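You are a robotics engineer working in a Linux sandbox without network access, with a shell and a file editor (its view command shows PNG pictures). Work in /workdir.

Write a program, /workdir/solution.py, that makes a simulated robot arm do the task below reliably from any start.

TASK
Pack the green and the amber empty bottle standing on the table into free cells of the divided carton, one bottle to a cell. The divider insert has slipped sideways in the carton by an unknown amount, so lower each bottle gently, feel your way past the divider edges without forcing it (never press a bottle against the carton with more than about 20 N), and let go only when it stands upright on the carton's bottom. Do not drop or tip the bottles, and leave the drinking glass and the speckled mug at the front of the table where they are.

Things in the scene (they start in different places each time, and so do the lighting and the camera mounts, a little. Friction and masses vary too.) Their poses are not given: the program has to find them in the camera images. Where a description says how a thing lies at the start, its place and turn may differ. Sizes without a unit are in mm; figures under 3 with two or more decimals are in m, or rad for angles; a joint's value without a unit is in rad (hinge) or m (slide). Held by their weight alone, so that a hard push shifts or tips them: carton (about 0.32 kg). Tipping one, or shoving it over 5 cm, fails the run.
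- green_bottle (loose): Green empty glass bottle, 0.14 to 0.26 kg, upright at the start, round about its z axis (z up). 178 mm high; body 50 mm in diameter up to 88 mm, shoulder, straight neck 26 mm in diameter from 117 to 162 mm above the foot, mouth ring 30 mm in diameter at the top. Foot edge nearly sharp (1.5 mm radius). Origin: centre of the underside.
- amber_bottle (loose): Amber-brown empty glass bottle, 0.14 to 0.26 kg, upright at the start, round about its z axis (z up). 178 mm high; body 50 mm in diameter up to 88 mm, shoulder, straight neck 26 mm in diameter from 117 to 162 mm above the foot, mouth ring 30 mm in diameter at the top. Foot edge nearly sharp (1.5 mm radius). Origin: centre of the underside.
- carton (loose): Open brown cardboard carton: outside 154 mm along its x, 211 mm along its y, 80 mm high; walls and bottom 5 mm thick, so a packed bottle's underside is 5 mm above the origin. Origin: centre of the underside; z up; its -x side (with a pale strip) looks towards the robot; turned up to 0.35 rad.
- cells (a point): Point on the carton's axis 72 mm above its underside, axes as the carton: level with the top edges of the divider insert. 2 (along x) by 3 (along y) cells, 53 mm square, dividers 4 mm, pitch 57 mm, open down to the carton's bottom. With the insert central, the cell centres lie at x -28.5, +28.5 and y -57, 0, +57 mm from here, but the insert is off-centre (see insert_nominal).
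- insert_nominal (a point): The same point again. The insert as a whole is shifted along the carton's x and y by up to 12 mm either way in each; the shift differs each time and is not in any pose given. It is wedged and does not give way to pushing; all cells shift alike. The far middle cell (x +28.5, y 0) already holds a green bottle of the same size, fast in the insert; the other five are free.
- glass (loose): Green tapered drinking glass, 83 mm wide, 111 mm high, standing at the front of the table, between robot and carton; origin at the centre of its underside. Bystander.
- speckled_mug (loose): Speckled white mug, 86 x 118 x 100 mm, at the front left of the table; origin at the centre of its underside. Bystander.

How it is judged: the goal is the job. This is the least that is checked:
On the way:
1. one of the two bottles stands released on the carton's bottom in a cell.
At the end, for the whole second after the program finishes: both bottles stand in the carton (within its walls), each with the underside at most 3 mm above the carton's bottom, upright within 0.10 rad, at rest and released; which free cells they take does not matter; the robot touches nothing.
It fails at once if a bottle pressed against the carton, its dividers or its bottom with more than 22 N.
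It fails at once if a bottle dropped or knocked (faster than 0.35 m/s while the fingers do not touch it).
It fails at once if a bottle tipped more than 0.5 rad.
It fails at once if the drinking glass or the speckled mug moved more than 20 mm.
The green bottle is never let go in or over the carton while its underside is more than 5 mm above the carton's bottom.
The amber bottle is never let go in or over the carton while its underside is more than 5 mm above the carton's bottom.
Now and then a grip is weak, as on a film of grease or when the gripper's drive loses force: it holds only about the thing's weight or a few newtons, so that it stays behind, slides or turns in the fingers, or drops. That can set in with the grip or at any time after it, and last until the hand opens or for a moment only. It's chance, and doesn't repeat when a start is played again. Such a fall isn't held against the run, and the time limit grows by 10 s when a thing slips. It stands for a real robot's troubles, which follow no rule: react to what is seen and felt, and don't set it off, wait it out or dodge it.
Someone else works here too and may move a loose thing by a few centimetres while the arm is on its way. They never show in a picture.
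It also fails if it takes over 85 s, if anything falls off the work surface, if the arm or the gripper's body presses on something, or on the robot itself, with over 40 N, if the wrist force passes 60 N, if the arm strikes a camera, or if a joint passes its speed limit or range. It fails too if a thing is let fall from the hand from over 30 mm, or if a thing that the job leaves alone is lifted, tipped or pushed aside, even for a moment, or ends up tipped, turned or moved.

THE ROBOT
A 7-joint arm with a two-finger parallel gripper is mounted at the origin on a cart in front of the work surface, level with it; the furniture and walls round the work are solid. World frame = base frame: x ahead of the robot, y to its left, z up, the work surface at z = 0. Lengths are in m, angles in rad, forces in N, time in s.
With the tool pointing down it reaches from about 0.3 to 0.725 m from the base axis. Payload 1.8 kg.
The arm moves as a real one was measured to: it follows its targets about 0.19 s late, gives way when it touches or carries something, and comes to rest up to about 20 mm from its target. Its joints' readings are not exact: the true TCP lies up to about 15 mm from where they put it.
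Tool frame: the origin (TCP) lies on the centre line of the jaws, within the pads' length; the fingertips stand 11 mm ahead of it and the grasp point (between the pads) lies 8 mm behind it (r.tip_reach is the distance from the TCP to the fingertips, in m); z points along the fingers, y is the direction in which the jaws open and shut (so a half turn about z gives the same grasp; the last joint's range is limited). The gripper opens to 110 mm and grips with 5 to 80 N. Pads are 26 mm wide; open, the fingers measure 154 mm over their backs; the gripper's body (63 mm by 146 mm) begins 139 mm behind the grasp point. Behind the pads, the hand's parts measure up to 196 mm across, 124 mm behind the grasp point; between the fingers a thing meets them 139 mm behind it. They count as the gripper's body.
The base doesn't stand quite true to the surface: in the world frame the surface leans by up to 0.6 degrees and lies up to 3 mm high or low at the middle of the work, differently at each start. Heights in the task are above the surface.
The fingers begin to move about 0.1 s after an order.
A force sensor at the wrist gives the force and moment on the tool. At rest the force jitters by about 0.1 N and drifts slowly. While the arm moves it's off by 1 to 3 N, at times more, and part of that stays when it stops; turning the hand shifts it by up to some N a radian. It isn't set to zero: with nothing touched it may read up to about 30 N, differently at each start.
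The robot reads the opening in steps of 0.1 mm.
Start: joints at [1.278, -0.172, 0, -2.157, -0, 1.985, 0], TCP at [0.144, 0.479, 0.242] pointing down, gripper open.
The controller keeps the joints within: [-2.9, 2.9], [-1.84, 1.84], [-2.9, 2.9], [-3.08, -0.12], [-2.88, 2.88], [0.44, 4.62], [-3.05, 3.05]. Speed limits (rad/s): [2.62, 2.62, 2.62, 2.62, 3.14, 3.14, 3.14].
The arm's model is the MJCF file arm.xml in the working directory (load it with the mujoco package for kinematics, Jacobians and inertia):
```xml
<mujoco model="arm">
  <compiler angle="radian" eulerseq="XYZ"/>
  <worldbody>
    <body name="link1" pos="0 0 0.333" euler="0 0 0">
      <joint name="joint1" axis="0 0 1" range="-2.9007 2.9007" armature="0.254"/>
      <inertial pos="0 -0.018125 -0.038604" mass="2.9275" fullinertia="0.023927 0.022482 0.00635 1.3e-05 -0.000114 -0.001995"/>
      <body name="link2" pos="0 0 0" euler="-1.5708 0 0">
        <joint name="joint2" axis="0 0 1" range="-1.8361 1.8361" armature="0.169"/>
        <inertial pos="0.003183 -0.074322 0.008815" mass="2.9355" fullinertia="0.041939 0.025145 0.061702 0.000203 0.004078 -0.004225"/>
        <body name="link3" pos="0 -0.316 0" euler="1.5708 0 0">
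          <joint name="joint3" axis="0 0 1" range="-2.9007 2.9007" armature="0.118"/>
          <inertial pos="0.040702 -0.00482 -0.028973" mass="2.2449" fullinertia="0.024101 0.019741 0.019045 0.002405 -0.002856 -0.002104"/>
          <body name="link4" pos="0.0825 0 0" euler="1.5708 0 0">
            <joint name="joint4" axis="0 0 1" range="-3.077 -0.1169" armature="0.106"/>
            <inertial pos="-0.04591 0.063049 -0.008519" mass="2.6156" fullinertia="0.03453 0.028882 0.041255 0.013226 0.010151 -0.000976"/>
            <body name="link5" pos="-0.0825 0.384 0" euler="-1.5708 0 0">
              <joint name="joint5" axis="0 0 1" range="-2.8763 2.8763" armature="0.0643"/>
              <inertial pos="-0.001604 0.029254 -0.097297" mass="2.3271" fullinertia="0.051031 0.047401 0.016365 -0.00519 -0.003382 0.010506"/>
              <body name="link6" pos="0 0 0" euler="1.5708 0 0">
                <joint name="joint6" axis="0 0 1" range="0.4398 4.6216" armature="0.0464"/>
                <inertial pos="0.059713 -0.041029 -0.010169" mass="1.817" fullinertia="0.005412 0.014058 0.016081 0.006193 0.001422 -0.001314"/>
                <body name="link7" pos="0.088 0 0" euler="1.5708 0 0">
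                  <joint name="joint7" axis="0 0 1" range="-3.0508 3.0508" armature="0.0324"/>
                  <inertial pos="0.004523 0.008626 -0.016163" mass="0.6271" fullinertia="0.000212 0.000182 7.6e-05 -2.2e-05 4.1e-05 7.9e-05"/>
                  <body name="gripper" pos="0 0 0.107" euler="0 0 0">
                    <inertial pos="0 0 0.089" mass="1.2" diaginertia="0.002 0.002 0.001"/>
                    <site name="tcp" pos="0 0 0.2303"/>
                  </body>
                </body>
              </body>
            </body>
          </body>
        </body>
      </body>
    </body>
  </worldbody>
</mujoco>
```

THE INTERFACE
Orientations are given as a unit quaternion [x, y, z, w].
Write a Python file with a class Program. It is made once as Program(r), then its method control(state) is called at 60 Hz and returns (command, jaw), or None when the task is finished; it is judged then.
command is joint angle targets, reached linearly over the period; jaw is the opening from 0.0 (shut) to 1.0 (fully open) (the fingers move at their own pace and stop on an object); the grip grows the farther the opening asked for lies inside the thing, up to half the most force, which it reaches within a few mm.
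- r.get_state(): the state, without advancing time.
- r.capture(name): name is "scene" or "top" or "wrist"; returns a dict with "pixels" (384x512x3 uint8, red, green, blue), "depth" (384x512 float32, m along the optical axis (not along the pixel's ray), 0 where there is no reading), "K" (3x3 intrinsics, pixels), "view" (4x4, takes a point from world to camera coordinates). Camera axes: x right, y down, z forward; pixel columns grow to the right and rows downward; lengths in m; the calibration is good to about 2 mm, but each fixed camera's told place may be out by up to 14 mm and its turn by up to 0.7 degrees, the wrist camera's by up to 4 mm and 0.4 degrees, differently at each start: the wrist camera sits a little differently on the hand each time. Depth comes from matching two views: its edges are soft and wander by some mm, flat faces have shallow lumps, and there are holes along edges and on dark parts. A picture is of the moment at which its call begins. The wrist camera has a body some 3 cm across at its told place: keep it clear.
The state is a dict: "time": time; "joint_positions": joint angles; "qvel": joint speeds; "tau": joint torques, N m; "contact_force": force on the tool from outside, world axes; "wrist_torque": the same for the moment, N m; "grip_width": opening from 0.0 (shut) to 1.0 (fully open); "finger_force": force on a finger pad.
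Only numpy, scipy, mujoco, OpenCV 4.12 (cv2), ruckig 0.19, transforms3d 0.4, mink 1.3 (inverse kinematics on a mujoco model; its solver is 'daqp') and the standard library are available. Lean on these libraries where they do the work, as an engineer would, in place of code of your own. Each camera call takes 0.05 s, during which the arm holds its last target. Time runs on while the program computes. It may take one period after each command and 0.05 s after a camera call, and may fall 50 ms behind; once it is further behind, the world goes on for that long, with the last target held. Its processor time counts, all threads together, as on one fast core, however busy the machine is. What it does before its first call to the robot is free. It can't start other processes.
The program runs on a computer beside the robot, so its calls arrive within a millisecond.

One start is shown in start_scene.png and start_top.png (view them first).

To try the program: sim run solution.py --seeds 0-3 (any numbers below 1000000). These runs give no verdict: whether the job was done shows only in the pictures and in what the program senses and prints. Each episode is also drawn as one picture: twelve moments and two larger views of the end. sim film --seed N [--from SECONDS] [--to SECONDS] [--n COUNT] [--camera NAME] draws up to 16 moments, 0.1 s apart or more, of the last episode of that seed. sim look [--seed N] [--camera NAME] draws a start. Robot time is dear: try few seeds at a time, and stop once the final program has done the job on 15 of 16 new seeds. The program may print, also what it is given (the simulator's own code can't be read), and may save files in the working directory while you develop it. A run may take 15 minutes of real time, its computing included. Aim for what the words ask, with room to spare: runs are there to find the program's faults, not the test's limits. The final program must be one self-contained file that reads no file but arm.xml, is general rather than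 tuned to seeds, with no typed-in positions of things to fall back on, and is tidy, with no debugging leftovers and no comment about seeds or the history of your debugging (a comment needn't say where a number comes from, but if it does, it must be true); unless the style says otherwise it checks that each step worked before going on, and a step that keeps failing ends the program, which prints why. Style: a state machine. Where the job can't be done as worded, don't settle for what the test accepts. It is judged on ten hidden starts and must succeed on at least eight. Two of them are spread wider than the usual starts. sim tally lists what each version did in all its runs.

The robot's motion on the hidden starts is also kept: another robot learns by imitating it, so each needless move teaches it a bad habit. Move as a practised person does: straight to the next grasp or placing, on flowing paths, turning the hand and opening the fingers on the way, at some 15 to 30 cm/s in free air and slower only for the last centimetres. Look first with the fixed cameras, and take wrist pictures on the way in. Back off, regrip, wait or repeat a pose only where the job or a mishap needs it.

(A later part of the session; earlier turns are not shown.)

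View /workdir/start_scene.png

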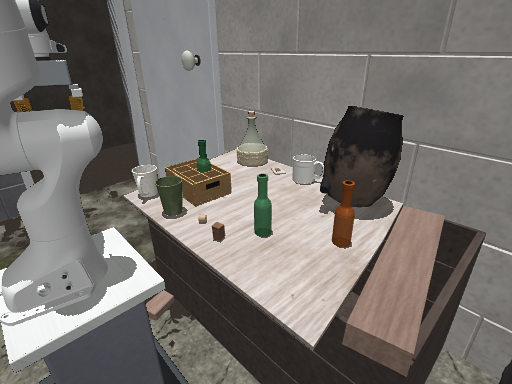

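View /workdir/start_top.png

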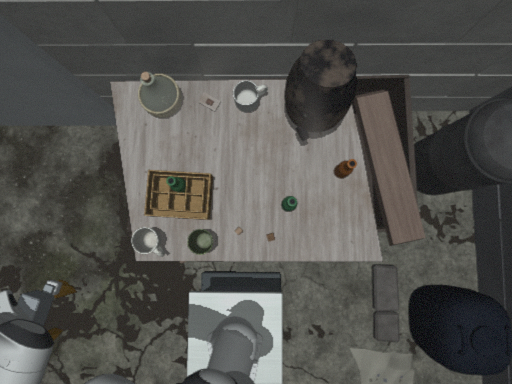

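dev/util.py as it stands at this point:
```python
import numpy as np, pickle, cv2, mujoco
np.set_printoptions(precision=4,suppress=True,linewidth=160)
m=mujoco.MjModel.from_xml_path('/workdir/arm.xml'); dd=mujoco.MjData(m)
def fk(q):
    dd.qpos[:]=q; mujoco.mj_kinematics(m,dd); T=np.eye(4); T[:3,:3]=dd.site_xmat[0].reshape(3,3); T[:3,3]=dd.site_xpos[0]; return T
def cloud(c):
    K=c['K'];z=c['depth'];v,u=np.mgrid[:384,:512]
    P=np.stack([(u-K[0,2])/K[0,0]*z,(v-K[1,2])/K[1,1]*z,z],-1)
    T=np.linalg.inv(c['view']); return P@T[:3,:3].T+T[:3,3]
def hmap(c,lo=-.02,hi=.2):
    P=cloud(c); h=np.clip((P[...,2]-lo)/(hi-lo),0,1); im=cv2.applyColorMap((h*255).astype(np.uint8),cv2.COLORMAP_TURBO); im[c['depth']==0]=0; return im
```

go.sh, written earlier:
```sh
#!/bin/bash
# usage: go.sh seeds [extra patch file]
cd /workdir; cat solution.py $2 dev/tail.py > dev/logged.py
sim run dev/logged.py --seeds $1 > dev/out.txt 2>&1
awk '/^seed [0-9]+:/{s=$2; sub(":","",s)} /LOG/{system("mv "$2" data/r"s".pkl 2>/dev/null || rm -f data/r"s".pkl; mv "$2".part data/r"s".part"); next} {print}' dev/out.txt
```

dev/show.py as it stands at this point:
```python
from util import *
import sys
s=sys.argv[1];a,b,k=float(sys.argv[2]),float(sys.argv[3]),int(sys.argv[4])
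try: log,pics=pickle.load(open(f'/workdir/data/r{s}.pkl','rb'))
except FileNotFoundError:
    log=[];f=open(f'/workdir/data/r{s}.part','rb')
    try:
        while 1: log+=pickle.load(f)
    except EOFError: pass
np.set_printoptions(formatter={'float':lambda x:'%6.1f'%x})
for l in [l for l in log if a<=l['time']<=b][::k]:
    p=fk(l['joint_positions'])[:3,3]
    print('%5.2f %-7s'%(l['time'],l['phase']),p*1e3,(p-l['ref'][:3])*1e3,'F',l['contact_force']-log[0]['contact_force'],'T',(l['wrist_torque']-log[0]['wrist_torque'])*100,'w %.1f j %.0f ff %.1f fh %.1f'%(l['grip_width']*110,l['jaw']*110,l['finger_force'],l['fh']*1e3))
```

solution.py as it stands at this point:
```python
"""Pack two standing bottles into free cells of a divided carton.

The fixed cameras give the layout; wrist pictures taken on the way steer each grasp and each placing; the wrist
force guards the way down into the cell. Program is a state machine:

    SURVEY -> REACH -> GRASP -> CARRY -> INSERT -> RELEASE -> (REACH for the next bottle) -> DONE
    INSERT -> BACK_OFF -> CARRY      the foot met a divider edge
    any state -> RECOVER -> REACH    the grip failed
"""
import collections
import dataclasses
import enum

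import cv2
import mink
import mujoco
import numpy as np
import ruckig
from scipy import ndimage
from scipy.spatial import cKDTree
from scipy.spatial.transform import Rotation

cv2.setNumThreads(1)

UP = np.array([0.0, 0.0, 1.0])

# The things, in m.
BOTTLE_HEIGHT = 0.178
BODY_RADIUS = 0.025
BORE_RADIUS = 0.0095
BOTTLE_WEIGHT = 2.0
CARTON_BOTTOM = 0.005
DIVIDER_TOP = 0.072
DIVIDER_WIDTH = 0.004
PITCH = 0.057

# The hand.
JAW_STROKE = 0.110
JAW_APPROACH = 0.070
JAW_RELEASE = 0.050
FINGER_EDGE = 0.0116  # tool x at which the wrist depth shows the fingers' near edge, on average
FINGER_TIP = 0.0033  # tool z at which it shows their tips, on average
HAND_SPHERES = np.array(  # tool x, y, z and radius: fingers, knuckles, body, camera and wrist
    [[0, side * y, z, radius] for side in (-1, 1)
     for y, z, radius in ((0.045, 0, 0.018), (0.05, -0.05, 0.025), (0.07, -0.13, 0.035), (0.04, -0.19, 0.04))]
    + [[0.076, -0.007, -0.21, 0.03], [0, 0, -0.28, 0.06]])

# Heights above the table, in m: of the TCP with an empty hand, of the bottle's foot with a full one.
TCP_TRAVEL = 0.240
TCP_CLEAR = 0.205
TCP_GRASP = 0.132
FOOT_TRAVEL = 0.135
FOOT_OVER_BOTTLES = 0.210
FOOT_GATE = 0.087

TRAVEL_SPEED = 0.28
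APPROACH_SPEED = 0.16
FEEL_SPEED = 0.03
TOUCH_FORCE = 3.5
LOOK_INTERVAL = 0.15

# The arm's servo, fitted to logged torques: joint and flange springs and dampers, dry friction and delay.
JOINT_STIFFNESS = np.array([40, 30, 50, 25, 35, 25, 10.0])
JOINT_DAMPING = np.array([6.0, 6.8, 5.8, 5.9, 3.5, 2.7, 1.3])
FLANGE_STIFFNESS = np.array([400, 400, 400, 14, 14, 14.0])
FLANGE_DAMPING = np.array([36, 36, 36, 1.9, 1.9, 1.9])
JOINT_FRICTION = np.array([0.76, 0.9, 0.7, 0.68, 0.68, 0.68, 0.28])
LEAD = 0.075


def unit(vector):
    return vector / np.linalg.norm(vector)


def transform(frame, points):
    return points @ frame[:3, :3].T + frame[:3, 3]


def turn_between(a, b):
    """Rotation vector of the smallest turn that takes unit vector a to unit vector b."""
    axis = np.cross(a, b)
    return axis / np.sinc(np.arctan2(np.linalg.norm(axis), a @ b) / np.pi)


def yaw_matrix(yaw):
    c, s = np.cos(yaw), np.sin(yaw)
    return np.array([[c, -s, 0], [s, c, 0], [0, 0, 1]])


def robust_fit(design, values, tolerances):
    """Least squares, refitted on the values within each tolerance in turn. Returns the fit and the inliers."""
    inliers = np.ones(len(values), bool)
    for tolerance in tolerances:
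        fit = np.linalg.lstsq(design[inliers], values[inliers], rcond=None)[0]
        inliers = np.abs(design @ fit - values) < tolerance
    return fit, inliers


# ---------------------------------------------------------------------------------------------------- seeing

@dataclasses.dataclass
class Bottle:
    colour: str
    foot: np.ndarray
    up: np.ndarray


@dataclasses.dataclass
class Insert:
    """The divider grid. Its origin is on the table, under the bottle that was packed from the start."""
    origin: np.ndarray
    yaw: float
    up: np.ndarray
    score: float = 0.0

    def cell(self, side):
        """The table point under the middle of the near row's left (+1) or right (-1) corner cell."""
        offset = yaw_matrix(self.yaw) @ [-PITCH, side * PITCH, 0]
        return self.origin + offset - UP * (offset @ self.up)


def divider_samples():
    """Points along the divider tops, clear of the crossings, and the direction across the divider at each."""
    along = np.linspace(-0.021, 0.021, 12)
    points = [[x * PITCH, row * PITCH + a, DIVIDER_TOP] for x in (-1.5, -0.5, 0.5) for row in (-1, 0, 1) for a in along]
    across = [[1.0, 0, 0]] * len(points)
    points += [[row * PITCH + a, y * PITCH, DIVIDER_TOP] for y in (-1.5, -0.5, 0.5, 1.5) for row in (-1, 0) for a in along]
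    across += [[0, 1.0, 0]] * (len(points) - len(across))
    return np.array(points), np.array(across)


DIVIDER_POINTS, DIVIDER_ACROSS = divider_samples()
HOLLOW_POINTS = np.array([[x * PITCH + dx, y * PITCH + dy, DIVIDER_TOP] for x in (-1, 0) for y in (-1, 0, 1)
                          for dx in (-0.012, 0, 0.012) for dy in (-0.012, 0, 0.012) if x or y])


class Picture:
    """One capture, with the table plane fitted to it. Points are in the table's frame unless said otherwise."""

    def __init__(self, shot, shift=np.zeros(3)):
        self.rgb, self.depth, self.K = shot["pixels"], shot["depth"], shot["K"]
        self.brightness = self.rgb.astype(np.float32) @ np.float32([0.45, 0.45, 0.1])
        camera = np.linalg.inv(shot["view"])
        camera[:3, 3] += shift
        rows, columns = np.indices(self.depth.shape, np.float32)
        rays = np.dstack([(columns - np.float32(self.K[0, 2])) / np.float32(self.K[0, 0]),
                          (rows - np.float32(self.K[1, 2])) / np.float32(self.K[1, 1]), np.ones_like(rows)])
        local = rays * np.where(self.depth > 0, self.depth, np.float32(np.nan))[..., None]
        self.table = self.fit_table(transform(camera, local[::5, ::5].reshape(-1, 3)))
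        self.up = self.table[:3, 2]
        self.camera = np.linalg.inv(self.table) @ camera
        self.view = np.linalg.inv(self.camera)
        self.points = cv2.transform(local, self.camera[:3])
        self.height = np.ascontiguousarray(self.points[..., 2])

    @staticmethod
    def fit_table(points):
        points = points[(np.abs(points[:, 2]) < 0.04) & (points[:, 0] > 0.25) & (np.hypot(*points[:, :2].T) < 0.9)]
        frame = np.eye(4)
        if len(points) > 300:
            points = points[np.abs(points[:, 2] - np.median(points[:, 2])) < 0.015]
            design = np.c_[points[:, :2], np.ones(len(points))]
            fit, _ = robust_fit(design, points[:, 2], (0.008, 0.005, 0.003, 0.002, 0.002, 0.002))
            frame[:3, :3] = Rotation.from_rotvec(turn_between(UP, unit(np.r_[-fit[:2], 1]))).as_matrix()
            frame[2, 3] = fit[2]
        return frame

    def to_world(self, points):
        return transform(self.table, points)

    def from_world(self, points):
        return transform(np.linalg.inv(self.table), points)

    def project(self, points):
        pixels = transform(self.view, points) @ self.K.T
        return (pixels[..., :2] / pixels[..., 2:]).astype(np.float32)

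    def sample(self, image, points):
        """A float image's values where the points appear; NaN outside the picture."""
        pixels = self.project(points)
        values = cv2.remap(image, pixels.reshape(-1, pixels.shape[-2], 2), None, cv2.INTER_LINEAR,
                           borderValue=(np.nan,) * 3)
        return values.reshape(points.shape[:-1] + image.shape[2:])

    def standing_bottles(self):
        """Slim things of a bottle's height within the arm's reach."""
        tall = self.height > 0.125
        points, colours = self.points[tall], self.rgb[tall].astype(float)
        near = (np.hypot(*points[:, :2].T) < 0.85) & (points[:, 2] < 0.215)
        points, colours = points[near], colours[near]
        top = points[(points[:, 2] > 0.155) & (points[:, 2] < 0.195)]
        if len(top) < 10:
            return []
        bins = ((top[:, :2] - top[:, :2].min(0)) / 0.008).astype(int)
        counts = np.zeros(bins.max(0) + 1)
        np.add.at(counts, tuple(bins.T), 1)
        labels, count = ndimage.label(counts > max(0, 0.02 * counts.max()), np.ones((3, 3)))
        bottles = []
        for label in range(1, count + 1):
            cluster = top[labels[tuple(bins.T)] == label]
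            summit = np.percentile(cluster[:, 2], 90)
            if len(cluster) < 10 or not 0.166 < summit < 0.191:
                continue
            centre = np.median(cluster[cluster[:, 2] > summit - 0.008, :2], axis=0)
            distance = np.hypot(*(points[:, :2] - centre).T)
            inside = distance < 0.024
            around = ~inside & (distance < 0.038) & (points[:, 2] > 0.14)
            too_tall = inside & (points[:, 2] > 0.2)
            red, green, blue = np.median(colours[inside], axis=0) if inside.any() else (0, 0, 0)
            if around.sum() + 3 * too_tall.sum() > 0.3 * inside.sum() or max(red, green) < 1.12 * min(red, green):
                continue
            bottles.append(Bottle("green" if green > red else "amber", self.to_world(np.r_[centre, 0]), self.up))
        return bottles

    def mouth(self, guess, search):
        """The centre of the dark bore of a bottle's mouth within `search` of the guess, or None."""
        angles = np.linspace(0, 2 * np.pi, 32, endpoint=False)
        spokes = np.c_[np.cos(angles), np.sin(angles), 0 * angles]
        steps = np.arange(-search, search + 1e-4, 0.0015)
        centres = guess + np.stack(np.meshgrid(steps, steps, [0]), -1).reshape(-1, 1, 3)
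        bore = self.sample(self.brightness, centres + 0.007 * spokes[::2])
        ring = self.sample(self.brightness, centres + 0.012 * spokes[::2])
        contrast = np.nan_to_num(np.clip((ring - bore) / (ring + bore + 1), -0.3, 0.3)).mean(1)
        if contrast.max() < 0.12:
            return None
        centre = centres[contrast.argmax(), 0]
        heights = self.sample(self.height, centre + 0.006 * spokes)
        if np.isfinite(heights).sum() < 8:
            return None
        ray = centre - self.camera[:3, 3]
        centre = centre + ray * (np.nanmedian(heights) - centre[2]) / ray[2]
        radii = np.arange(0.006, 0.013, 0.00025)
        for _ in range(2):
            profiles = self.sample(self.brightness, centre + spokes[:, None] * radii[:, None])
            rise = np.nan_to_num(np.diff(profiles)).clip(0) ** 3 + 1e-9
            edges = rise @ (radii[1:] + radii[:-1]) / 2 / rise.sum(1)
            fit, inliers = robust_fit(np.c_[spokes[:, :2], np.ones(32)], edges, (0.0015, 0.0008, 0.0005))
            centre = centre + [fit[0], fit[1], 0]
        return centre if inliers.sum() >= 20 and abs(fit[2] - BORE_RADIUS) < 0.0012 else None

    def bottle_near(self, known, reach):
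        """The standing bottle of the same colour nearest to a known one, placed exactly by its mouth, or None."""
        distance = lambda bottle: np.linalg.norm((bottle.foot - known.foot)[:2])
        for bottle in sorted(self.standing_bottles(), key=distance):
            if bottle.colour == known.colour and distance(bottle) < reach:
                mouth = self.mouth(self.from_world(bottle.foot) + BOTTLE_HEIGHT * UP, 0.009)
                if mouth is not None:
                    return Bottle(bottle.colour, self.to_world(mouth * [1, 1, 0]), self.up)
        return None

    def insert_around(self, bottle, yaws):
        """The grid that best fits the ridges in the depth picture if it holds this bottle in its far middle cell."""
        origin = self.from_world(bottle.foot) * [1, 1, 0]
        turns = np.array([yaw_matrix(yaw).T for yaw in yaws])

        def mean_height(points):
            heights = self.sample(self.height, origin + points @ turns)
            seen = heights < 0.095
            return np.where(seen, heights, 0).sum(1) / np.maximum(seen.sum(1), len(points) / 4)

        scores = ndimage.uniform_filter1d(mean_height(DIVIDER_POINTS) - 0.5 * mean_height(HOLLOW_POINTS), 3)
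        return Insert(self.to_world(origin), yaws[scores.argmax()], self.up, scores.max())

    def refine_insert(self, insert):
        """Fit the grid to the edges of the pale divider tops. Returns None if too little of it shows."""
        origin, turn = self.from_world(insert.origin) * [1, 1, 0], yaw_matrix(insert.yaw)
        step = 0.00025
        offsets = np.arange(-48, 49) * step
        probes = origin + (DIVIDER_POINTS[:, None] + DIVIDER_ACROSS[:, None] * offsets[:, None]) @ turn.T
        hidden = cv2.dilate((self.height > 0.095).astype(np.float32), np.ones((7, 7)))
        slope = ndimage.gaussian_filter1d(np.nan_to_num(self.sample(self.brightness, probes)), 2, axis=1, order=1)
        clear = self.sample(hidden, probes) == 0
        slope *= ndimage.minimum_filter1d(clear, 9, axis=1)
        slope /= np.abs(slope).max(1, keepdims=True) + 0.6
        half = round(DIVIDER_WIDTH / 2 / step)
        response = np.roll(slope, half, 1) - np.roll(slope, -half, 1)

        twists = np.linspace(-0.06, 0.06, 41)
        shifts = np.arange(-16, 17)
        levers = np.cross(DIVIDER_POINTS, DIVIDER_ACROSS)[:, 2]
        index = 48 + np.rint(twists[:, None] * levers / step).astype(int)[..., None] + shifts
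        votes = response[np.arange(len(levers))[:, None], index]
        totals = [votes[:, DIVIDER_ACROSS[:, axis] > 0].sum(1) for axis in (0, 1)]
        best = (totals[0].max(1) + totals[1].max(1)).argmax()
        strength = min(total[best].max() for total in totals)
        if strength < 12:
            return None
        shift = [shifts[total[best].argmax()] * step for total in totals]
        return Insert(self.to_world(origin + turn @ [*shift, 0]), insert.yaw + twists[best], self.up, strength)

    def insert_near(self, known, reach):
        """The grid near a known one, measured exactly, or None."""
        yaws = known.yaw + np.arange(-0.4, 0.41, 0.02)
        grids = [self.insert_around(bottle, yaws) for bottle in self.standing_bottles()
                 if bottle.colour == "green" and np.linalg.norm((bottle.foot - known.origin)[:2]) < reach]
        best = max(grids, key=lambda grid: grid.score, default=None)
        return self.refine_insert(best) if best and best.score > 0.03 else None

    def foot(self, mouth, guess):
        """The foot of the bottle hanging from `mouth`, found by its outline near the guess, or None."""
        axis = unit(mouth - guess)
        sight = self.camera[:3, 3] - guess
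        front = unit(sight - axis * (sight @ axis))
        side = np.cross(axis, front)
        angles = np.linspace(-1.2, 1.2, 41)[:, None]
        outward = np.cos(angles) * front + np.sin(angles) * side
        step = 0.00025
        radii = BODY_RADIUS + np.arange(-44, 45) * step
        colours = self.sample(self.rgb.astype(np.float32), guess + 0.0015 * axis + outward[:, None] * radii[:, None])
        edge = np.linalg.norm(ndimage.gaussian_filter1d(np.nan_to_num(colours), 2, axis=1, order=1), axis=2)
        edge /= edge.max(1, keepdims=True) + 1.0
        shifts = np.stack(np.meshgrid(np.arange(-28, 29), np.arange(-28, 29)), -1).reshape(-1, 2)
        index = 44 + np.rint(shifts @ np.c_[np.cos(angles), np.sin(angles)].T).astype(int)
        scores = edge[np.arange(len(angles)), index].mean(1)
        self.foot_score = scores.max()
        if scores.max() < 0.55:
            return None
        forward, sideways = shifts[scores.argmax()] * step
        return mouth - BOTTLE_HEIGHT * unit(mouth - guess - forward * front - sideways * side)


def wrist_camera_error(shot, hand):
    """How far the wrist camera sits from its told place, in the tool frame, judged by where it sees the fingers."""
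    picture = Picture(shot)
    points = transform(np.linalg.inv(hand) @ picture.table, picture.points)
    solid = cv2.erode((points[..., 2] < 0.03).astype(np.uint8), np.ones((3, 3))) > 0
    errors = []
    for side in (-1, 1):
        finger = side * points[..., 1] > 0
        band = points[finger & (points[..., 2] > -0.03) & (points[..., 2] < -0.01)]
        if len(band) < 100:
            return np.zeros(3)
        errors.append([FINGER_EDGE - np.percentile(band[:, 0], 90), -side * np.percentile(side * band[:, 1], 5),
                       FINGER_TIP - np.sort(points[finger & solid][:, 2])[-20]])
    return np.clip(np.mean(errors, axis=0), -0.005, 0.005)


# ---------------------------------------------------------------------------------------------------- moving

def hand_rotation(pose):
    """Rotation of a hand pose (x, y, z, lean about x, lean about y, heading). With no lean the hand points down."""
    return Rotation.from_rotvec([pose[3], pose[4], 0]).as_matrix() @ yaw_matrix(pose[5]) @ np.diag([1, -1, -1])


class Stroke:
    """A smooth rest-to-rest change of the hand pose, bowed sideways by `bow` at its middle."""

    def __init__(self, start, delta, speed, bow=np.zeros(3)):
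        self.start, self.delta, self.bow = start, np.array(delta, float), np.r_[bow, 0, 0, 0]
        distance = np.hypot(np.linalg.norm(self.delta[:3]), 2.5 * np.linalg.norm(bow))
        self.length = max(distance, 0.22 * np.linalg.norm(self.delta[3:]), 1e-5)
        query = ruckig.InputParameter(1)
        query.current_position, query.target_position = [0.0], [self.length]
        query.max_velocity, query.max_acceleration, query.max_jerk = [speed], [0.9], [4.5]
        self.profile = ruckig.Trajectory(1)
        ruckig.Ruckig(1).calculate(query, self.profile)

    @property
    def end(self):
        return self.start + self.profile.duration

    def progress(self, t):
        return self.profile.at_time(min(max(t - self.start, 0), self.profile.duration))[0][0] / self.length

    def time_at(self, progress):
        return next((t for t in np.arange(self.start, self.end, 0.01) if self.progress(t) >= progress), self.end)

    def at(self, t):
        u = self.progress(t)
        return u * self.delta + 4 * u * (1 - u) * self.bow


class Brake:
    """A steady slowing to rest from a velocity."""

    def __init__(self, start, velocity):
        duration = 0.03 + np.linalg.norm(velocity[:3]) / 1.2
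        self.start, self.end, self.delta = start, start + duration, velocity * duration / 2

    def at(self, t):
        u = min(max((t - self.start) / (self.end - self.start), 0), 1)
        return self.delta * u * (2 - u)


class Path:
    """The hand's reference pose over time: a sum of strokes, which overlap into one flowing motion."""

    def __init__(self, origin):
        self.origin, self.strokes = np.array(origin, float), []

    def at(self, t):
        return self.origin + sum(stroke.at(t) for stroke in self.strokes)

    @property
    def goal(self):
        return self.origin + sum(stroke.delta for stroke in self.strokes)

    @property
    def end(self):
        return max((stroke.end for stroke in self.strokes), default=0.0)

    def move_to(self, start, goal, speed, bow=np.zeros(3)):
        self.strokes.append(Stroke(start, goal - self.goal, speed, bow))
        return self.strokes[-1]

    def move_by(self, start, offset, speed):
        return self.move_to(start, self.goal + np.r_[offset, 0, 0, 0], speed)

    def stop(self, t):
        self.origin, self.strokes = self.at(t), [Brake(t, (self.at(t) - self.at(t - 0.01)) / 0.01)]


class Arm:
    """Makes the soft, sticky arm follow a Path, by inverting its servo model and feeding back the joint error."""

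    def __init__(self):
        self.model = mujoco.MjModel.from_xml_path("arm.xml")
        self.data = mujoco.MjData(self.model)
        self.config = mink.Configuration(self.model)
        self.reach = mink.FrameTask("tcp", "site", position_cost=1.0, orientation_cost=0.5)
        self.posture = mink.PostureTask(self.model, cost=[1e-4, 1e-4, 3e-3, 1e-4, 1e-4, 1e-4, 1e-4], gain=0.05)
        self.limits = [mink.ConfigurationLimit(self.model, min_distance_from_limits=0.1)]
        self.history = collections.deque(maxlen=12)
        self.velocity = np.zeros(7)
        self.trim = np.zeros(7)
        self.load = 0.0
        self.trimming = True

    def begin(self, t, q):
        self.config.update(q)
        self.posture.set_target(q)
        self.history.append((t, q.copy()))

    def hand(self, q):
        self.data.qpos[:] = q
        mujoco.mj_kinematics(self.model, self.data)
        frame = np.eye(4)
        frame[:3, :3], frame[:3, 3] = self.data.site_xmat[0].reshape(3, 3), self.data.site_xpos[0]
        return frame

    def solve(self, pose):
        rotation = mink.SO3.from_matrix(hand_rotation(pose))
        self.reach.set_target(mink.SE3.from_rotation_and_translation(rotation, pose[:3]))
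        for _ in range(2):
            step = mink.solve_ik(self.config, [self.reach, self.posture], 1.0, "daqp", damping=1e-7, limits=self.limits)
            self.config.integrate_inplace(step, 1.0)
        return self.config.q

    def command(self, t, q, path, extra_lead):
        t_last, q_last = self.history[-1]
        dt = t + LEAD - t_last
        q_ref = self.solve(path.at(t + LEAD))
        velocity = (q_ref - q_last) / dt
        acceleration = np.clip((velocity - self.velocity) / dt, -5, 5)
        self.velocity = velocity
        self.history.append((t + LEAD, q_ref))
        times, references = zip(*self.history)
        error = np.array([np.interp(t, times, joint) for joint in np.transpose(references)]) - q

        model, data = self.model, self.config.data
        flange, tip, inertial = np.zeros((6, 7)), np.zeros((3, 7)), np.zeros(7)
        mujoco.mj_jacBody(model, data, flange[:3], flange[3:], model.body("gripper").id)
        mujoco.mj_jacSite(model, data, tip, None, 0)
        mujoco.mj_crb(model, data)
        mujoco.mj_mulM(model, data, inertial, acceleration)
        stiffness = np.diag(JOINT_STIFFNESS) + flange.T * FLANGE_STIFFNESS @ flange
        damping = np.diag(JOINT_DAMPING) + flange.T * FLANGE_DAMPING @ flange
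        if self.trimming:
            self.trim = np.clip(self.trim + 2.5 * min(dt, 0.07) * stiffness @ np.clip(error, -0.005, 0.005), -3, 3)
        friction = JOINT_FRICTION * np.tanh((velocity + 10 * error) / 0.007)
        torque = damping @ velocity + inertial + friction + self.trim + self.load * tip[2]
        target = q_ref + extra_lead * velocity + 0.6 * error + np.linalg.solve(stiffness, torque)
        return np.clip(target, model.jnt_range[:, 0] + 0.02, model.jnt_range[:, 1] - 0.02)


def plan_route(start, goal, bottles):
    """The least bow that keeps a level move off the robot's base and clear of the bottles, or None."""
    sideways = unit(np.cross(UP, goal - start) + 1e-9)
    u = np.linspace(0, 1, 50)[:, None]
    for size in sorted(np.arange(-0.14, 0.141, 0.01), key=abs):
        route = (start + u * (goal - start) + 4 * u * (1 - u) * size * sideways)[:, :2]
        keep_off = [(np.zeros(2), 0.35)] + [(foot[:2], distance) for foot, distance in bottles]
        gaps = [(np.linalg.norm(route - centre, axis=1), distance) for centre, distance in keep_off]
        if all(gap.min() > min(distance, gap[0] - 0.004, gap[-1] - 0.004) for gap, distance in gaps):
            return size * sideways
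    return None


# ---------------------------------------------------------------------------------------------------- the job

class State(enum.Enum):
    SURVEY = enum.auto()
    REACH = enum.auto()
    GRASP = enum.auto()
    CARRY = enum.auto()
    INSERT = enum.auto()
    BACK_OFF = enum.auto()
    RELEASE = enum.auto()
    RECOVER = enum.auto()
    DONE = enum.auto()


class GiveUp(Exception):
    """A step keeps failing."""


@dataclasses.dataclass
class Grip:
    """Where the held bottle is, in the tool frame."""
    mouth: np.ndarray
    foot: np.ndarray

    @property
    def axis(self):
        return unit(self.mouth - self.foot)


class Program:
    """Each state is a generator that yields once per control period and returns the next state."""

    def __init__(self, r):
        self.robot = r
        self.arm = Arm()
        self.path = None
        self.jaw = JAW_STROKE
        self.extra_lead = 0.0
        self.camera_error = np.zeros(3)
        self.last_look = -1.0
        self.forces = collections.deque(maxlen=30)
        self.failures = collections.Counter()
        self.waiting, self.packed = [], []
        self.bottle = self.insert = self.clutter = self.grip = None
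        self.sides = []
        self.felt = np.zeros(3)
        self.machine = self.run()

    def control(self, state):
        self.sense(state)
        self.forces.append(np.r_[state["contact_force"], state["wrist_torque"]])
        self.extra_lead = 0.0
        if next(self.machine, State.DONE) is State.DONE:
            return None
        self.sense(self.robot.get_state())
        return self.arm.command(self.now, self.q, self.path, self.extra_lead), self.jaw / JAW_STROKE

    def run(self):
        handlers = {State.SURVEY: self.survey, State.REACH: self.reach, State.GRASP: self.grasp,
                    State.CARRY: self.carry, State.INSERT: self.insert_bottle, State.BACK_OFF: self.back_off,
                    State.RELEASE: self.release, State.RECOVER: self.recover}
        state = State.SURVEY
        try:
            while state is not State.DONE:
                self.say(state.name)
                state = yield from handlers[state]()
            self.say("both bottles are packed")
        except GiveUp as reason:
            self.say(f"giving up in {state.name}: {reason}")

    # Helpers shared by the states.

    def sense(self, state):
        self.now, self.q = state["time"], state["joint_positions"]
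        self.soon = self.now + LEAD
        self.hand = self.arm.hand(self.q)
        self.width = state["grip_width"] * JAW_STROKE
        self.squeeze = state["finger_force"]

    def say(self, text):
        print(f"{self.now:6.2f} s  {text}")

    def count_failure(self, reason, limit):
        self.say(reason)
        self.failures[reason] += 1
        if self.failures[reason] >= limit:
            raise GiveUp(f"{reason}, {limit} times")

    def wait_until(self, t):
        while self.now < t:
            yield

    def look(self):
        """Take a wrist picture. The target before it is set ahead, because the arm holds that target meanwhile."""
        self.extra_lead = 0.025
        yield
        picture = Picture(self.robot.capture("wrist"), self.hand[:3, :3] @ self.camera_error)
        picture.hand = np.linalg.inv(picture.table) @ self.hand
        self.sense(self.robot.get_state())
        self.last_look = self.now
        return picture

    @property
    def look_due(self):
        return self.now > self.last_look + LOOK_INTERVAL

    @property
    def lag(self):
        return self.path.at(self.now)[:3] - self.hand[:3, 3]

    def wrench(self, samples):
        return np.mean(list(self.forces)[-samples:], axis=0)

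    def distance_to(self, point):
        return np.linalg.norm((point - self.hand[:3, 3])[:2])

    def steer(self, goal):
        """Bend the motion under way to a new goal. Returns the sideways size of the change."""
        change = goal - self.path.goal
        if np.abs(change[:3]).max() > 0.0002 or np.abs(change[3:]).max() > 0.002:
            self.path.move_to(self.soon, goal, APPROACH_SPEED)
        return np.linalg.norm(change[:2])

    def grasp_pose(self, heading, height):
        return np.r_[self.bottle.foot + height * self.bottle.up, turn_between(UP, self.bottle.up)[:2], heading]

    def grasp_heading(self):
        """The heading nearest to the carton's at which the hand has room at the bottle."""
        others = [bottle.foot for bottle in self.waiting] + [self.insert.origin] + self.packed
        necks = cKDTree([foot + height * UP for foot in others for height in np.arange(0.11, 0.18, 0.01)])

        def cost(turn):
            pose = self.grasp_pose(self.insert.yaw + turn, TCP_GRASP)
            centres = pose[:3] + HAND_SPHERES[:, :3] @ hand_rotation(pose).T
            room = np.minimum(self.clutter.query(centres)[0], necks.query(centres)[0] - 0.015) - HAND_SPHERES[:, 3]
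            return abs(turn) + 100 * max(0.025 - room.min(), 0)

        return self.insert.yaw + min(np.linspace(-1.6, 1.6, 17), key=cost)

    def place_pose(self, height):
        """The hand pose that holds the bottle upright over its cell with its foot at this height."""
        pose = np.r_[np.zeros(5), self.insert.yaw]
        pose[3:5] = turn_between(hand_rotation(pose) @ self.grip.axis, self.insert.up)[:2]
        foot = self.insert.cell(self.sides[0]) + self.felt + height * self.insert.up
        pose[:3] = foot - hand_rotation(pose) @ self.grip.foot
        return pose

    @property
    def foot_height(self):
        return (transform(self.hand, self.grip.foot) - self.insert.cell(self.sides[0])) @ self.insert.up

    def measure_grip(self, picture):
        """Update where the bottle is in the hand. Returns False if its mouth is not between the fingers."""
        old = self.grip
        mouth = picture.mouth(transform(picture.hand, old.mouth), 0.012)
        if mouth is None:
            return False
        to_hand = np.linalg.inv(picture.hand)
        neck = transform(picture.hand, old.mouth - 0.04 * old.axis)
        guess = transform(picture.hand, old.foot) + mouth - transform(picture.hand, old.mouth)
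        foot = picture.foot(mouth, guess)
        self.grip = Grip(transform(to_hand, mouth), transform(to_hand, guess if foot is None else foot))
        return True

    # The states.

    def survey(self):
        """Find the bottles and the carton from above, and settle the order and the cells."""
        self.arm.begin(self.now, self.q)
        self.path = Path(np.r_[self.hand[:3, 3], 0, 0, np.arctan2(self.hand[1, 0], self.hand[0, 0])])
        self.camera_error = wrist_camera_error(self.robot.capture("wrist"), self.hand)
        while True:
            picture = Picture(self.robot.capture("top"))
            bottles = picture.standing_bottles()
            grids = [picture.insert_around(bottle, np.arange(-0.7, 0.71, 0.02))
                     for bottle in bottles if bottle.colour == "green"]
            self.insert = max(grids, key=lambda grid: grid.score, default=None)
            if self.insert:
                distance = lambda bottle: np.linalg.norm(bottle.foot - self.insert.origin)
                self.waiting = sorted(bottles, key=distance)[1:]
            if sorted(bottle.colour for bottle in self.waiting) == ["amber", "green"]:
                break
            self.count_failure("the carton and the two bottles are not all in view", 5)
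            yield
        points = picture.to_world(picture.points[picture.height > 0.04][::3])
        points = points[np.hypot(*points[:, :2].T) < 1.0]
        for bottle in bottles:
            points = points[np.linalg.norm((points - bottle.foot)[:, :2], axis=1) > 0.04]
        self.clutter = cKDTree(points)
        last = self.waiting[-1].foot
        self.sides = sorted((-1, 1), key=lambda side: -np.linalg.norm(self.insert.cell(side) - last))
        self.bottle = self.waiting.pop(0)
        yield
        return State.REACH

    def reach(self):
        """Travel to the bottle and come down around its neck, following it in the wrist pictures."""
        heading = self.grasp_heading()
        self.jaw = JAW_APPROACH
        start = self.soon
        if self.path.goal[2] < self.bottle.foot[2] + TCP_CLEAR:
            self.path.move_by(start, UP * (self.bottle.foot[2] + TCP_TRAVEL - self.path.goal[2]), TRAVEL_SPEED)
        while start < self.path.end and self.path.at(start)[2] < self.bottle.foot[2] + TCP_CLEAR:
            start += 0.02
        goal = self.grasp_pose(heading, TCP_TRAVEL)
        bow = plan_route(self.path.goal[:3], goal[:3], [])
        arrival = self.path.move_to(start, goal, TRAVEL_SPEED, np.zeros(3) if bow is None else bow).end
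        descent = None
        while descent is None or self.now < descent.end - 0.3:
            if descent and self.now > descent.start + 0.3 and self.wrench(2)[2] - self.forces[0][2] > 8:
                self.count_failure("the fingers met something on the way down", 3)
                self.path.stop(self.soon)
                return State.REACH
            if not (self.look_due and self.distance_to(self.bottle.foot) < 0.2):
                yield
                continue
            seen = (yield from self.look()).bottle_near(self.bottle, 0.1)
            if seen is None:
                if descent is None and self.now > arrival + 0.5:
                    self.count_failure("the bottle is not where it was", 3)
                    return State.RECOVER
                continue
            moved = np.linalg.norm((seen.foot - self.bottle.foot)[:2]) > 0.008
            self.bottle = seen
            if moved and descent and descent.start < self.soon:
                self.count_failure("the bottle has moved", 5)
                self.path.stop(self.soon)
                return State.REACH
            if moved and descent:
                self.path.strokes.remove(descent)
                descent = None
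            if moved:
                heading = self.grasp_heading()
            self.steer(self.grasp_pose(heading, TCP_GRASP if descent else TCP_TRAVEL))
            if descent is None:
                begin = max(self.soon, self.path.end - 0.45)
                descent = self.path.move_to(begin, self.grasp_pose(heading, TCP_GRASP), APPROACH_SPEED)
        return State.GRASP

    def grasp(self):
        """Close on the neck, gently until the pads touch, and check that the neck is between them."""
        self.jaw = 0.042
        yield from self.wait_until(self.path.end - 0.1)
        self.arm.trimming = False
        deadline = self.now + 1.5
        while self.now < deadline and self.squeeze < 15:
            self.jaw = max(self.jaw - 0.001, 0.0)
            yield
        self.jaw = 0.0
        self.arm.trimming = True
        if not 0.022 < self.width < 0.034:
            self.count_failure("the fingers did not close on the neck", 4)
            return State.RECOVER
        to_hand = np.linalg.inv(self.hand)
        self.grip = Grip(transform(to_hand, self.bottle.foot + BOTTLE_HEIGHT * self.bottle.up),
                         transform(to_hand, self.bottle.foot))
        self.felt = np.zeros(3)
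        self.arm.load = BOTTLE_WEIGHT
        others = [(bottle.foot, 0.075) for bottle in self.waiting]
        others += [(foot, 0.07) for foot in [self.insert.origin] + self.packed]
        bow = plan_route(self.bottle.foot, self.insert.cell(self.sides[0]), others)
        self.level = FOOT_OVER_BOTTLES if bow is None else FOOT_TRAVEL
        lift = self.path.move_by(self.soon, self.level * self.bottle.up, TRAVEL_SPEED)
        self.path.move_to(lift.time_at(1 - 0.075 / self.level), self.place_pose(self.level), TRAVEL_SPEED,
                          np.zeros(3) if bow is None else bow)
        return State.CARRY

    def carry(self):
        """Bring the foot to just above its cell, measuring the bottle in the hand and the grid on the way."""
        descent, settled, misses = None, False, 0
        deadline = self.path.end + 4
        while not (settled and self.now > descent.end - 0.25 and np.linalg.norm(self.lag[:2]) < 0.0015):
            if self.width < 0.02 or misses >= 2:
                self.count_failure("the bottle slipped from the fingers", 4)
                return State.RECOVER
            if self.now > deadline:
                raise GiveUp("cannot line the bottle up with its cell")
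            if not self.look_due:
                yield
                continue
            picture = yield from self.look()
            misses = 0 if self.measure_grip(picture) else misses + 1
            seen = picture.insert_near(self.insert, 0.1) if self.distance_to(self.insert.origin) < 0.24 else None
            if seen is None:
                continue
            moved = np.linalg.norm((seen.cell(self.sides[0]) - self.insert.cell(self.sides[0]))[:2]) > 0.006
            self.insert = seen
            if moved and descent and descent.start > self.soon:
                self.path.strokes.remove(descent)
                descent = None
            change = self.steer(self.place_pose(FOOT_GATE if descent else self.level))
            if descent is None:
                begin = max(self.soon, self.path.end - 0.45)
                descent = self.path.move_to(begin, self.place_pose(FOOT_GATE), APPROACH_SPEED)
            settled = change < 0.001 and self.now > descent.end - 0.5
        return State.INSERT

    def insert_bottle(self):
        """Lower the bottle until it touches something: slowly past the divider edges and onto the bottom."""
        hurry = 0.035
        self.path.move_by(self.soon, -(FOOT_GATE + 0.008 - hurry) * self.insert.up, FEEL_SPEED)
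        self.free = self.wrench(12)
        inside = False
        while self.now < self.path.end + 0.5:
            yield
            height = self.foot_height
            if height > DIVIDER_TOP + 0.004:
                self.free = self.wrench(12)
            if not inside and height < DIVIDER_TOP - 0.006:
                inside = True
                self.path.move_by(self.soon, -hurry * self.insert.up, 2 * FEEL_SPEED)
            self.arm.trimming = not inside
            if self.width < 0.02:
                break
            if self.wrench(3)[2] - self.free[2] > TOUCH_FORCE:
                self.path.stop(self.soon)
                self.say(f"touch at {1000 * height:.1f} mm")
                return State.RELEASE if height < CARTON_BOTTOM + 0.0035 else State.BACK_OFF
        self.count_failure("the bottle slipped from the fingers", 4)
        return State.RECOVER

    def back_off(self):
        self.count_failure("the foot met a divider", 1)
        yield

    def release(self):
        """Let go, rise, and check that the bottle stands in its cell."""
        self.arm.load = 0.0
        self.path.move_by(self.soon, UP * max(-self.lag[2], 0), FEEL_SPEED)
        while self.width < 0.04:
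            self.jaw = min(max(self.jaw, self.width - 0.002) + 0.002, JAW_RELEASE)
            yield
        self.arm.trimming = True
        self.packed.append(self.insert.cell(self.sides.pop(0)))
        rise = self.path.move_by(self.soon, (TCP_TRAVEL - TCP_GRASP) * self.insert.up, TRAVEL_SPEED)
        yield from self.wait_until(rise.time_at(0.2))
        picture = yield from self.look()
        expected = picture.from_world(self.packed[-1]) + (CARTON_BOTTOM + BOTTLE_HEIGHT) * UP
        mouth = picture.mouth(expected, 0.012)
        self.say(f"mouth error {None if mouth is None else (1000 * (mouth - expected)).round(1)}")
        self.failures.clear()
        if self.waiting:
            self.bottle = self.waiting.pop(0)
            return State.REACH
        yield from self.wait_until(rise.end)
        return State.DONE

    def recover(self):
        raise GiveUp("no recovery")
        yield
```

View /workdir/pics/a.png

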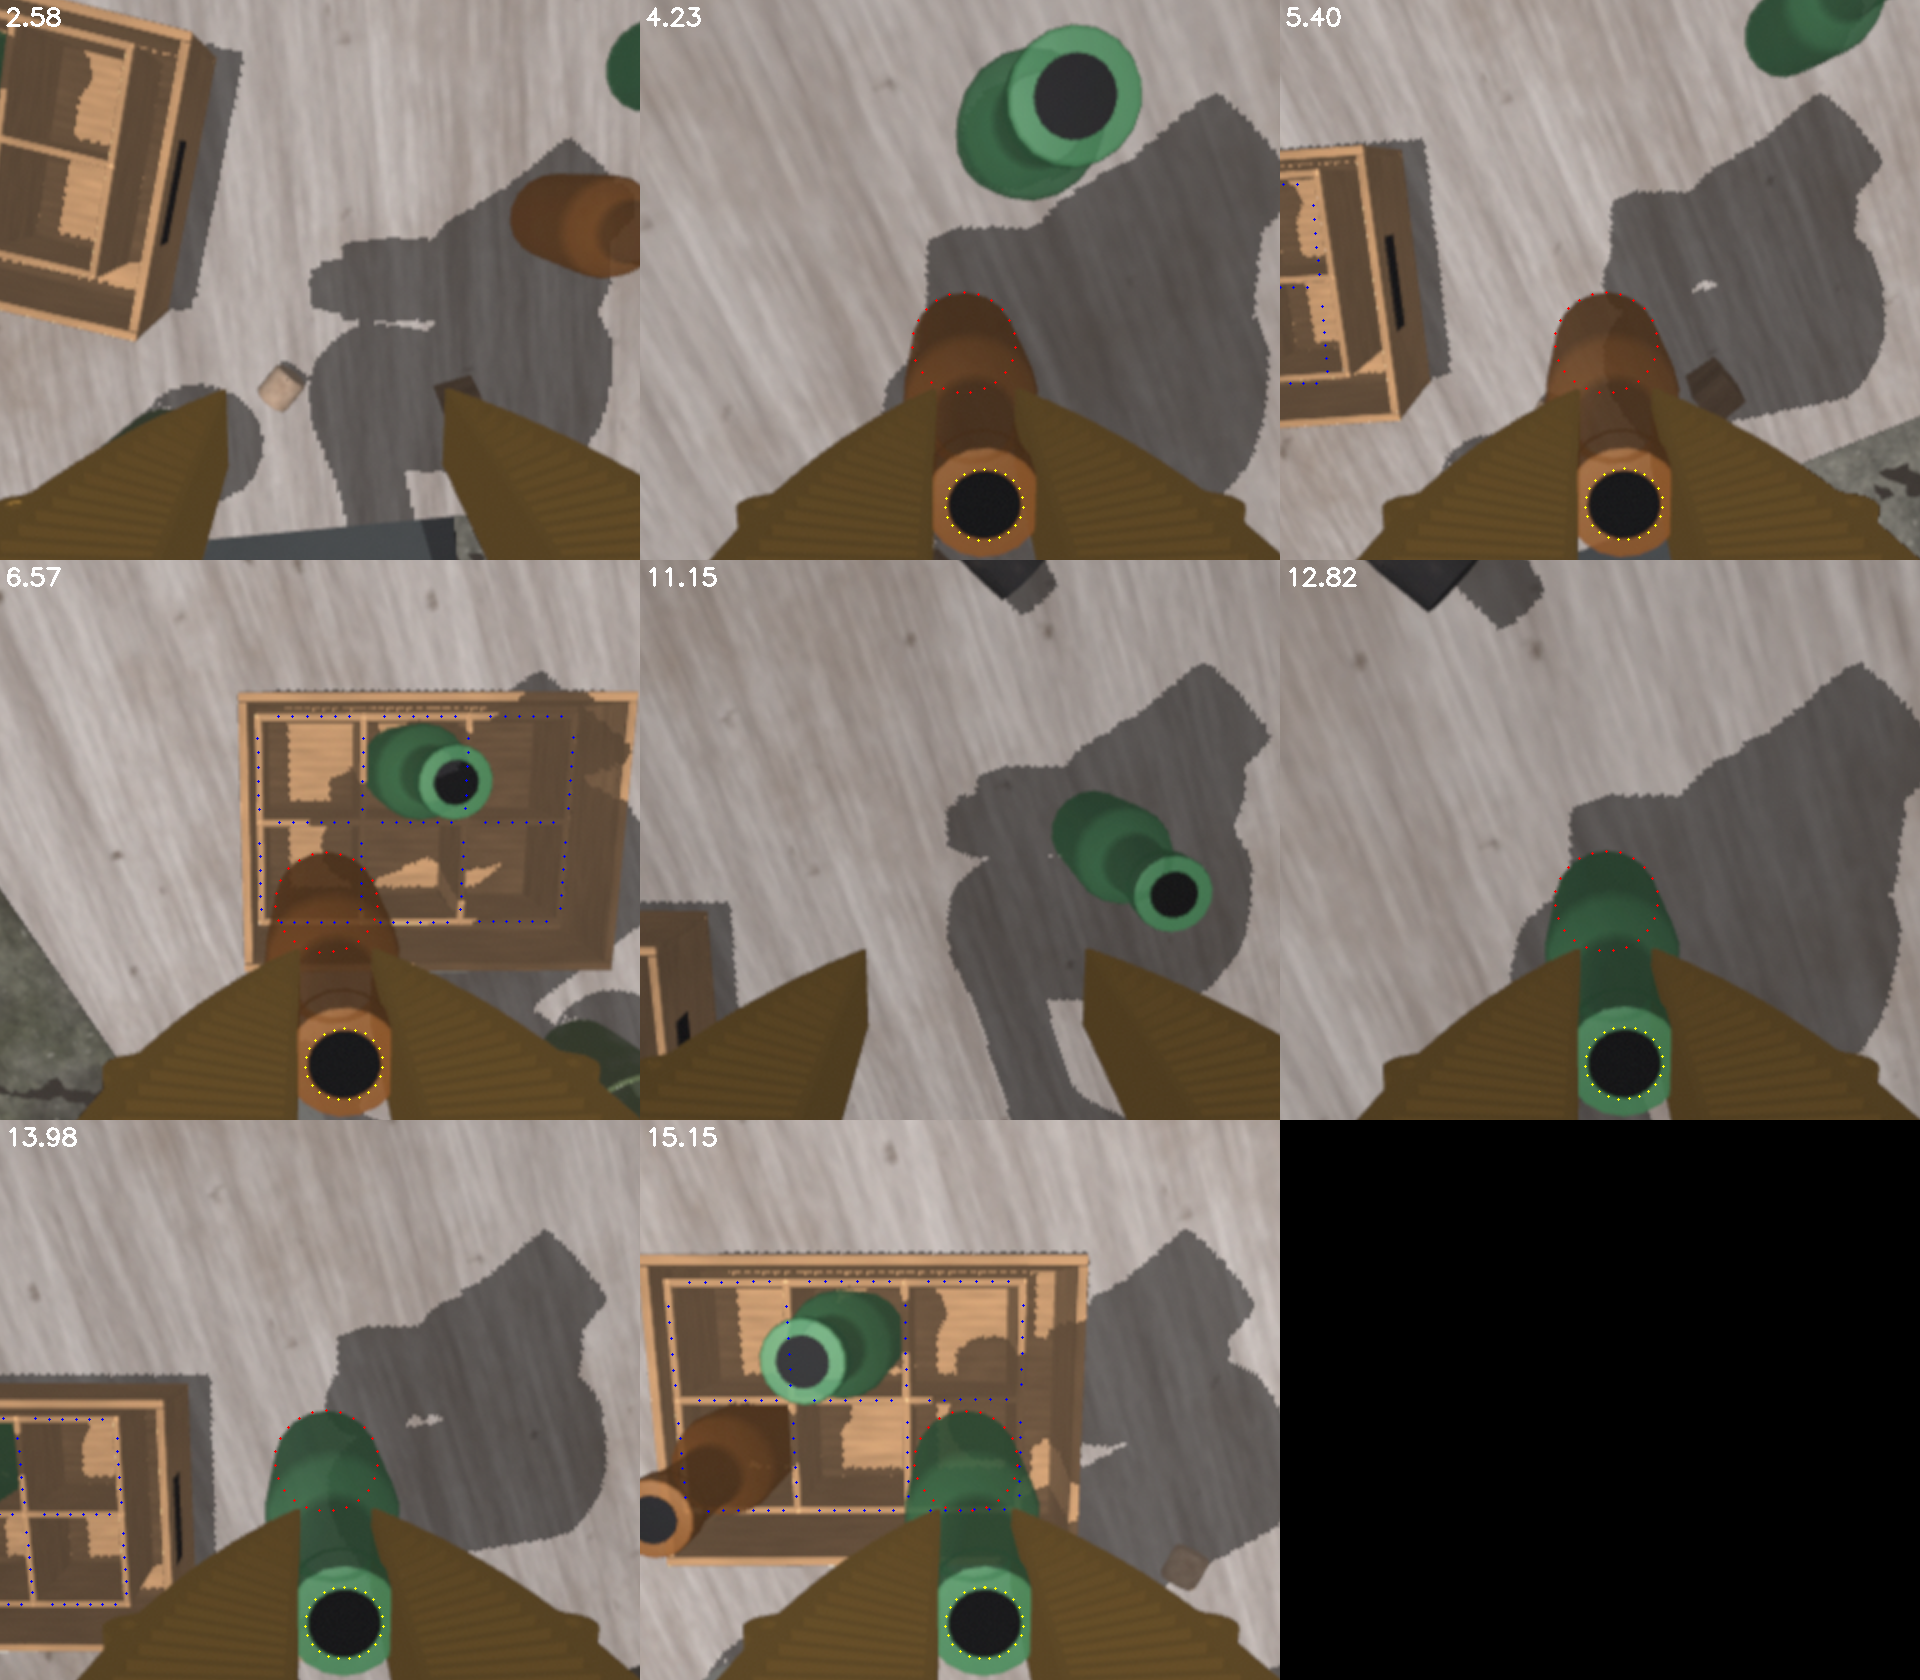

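```bash
cd /workdir; sed -i 's/^BORE_RADIUS = 0.0095/BORE_RADIUS = 0.009/' solution.py; dev/go.sh 1-6 | grep -v -E ' s  (SURVEY|GRASP|INSERT|RELEASE|REACH)$'
cat > dev/grips.py <<'E'
from util import *
import sys
for s in sys.argv[1:]:
    try: log,pics=pickle.load(open(f'/workdir/data/r{s}.pkl','rb'))
    except FileNotFoundError:
        log=[];f=open(f'/workdir/data/r{s}.part','rb')
        try:
            while 1: log+=pickle.load(f)
        except EOFError: pass
    o=[];last=(0,0)
    for l in log:
        if l['jaw']==0:
            c=(l['grip_width']*110,l['finger_force'])
            if abs(c[0]-last[0])>.8 or abs(c[1]-last[1])>4: o.append('%.2f:%.1f/%.0f'%(l['time'],*c));last=c
    print(s,' '.join(o))
E
cd dev; python3 grips.py 0 1 2 3 4 5 6
```

```text
seed 1: ran (19.37 s, 0.6 s of it while the program computed)
  peaks (forces smoothed over 0.04 s; joint_speed as a share of its limit): {'wrist_N': 5.19, 'joint_speed': 0.28}
  printed:
      4.11 s  CARRY
      8.28 s  touch at 4.7 mm
      9.04 s  mouth error [1.1 0.5 0.1]
     10.84 s  the bottle has moved
     12.54 s  CARRY
     16.56 s  touch at 4.8 mm
     17.32 s  mouth error [0.4 1.7 0. ]
     17.86 s  both bottles are packed
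seed 2: ran (21.97 s, 0.54 s of it while the program computed)
  peaks (forces smoothed over 0.04 s; joint_speed as a share of its limit): {'wrist_N': 6.13, 'joint_speed': 0.27}; upsets: ['green_bottle was moved 19 mm at 12.3 s']
  printed:
      4.57 s  CARRY
      8.82 s  touch at 5.9 mm
      9.57 s  mouth error [0.2 0.7 1.2]
     12.60 s  the bottle has moved
     14.65 s  CARRY
     19.23 s  touch at 5.8 mm
     19.98 s  mouth error [-0.2  0.9  1.1]
     20.52 s  both bottles are packed
seed 3: ran (19.43 s, 0.4 s of it while the program computed)
  peaks (forces smoothed over 0.04 s; joint_speed as a share of its limit): {'wrist_N': 8.15, 'joint_speed': 0.3}; upsets: ['green_bottle was moved 25 mm at 2.8 s']
  printed:
      0.00 s  the carton and the two bottles are not all in view
      4.53 s  CARRY
      8.38 s  touch at 7.0 mm
      9.12 s  mouth error [0.9 1.  2.3]
     12.28 s  CARRY
     16.61 s  touch at 7.2 mm
     17.36 s  mouth error [ 1.1 -0.1  2.4]
     17.89 s  both bottles are packed
seed 4: ran (20.36 s, 0.56 s of it while the program computed)
  peaks (forces smoothed over 0.04 s; joint_speed as a share of its limit): {'wrist_N': 6.49, 'joint_speed': 0.34}
  printed:
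      4.23 s  CARRY
      8.25 s  touch at 6.0 mm
      9.00 s  mouth error [-0.3  1.6  1.3]
     12.82 s  CARRY
     17.55 s  touch at 5.9 mm
     18.30 s  mouth error [0.3 1.  1.2]
     18.83 s  both bottles are packed
seed 5: ran (14.94 s, 0.07 s of it while the program computed)
  peaks (forces smoothed over 0.04 s; joint_speed as a share of its limit): {'wrist_N': 7.44, 'joint_speed': 0.3}
  printed:
      4.43 s  CARRY
      9.00 s  touch at 6.2 mm
      9.75 s  mouth error [0.6 0.7 1.4]
     13.02 s  CARRY
     13.57 s  the bottle slipped from the fingers
     13.57 s  RECOVER
     13.57 s  giving up in RECOVER: no recovery
seed 6: ran (18.99 s, 0.19 s of it while the program computed)
  peaks (forces smoothed over 0.04 s; joint_speed as a share of its limit): {'wrist_N': 5.47, 'joint_speed': 0.31}
  printed:
      3.95 s  CARRY
      8.13 s  touch at 5.0 mm
      8.88 s  mouth error [0.5 0.4 0.4]
     12.03 s  CARRY
     16.22 s  touch at 5.1 mm
     16.97 s  mouth error [1.1 0.9 0.6]
     17.50 s  both bottles are packed
seed 1 drawn, picture: /workdir/pics/film_16_1.png
seed 2 drawn, picture: /workdir/pics/film_16_2.png
seed 3 drawn, picture: /workdir/pics/film_16_3.png
seed 4 drawn, picture: /workdir/pics/film_16_4.png
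seed 5 drawn, picture: /workdir/pics/film_16_5.png
seed 6 drawn, picture: /workdir/pics/film_16_6.png
6 run
0 4.22:26.4/16 4.23:25.7/39 4.38:23.4/43 4.40:23.2/37 12.57:24.5/17 12.58:23.7/30 12.65:23.1/40
1 4.11:26.4/17 4.12:25.7/39 6.16:23.4/43 12.54:24.5/17 12.56:23.7/30 12.62:23.1/40
2 4.57:26.4/18 4.58:25.7/40 14.65:26.4/17 14.67:25.7/40
3 4.53:26.4/17 4.54:25.7/40 12.28:26.4/17 12.29:25.7/40
4 4.23:26.4/17 4.25:25.7/39 12.82:26.4/19 12.83:25.7/40
5 4.43:26.4/19 4.45:25.7/40 13.02:26.4/17 13.03:25.7/40 13.18:23.4/44 13.20:23.9/22 13.22:24.8/12 13.23:25.3/8 13.35:26.3/5 13.40:27.3/5
6 3.95:26.4/18 3.97:25.7/40 12.03:26.4/17 12.05:25.7/39
```

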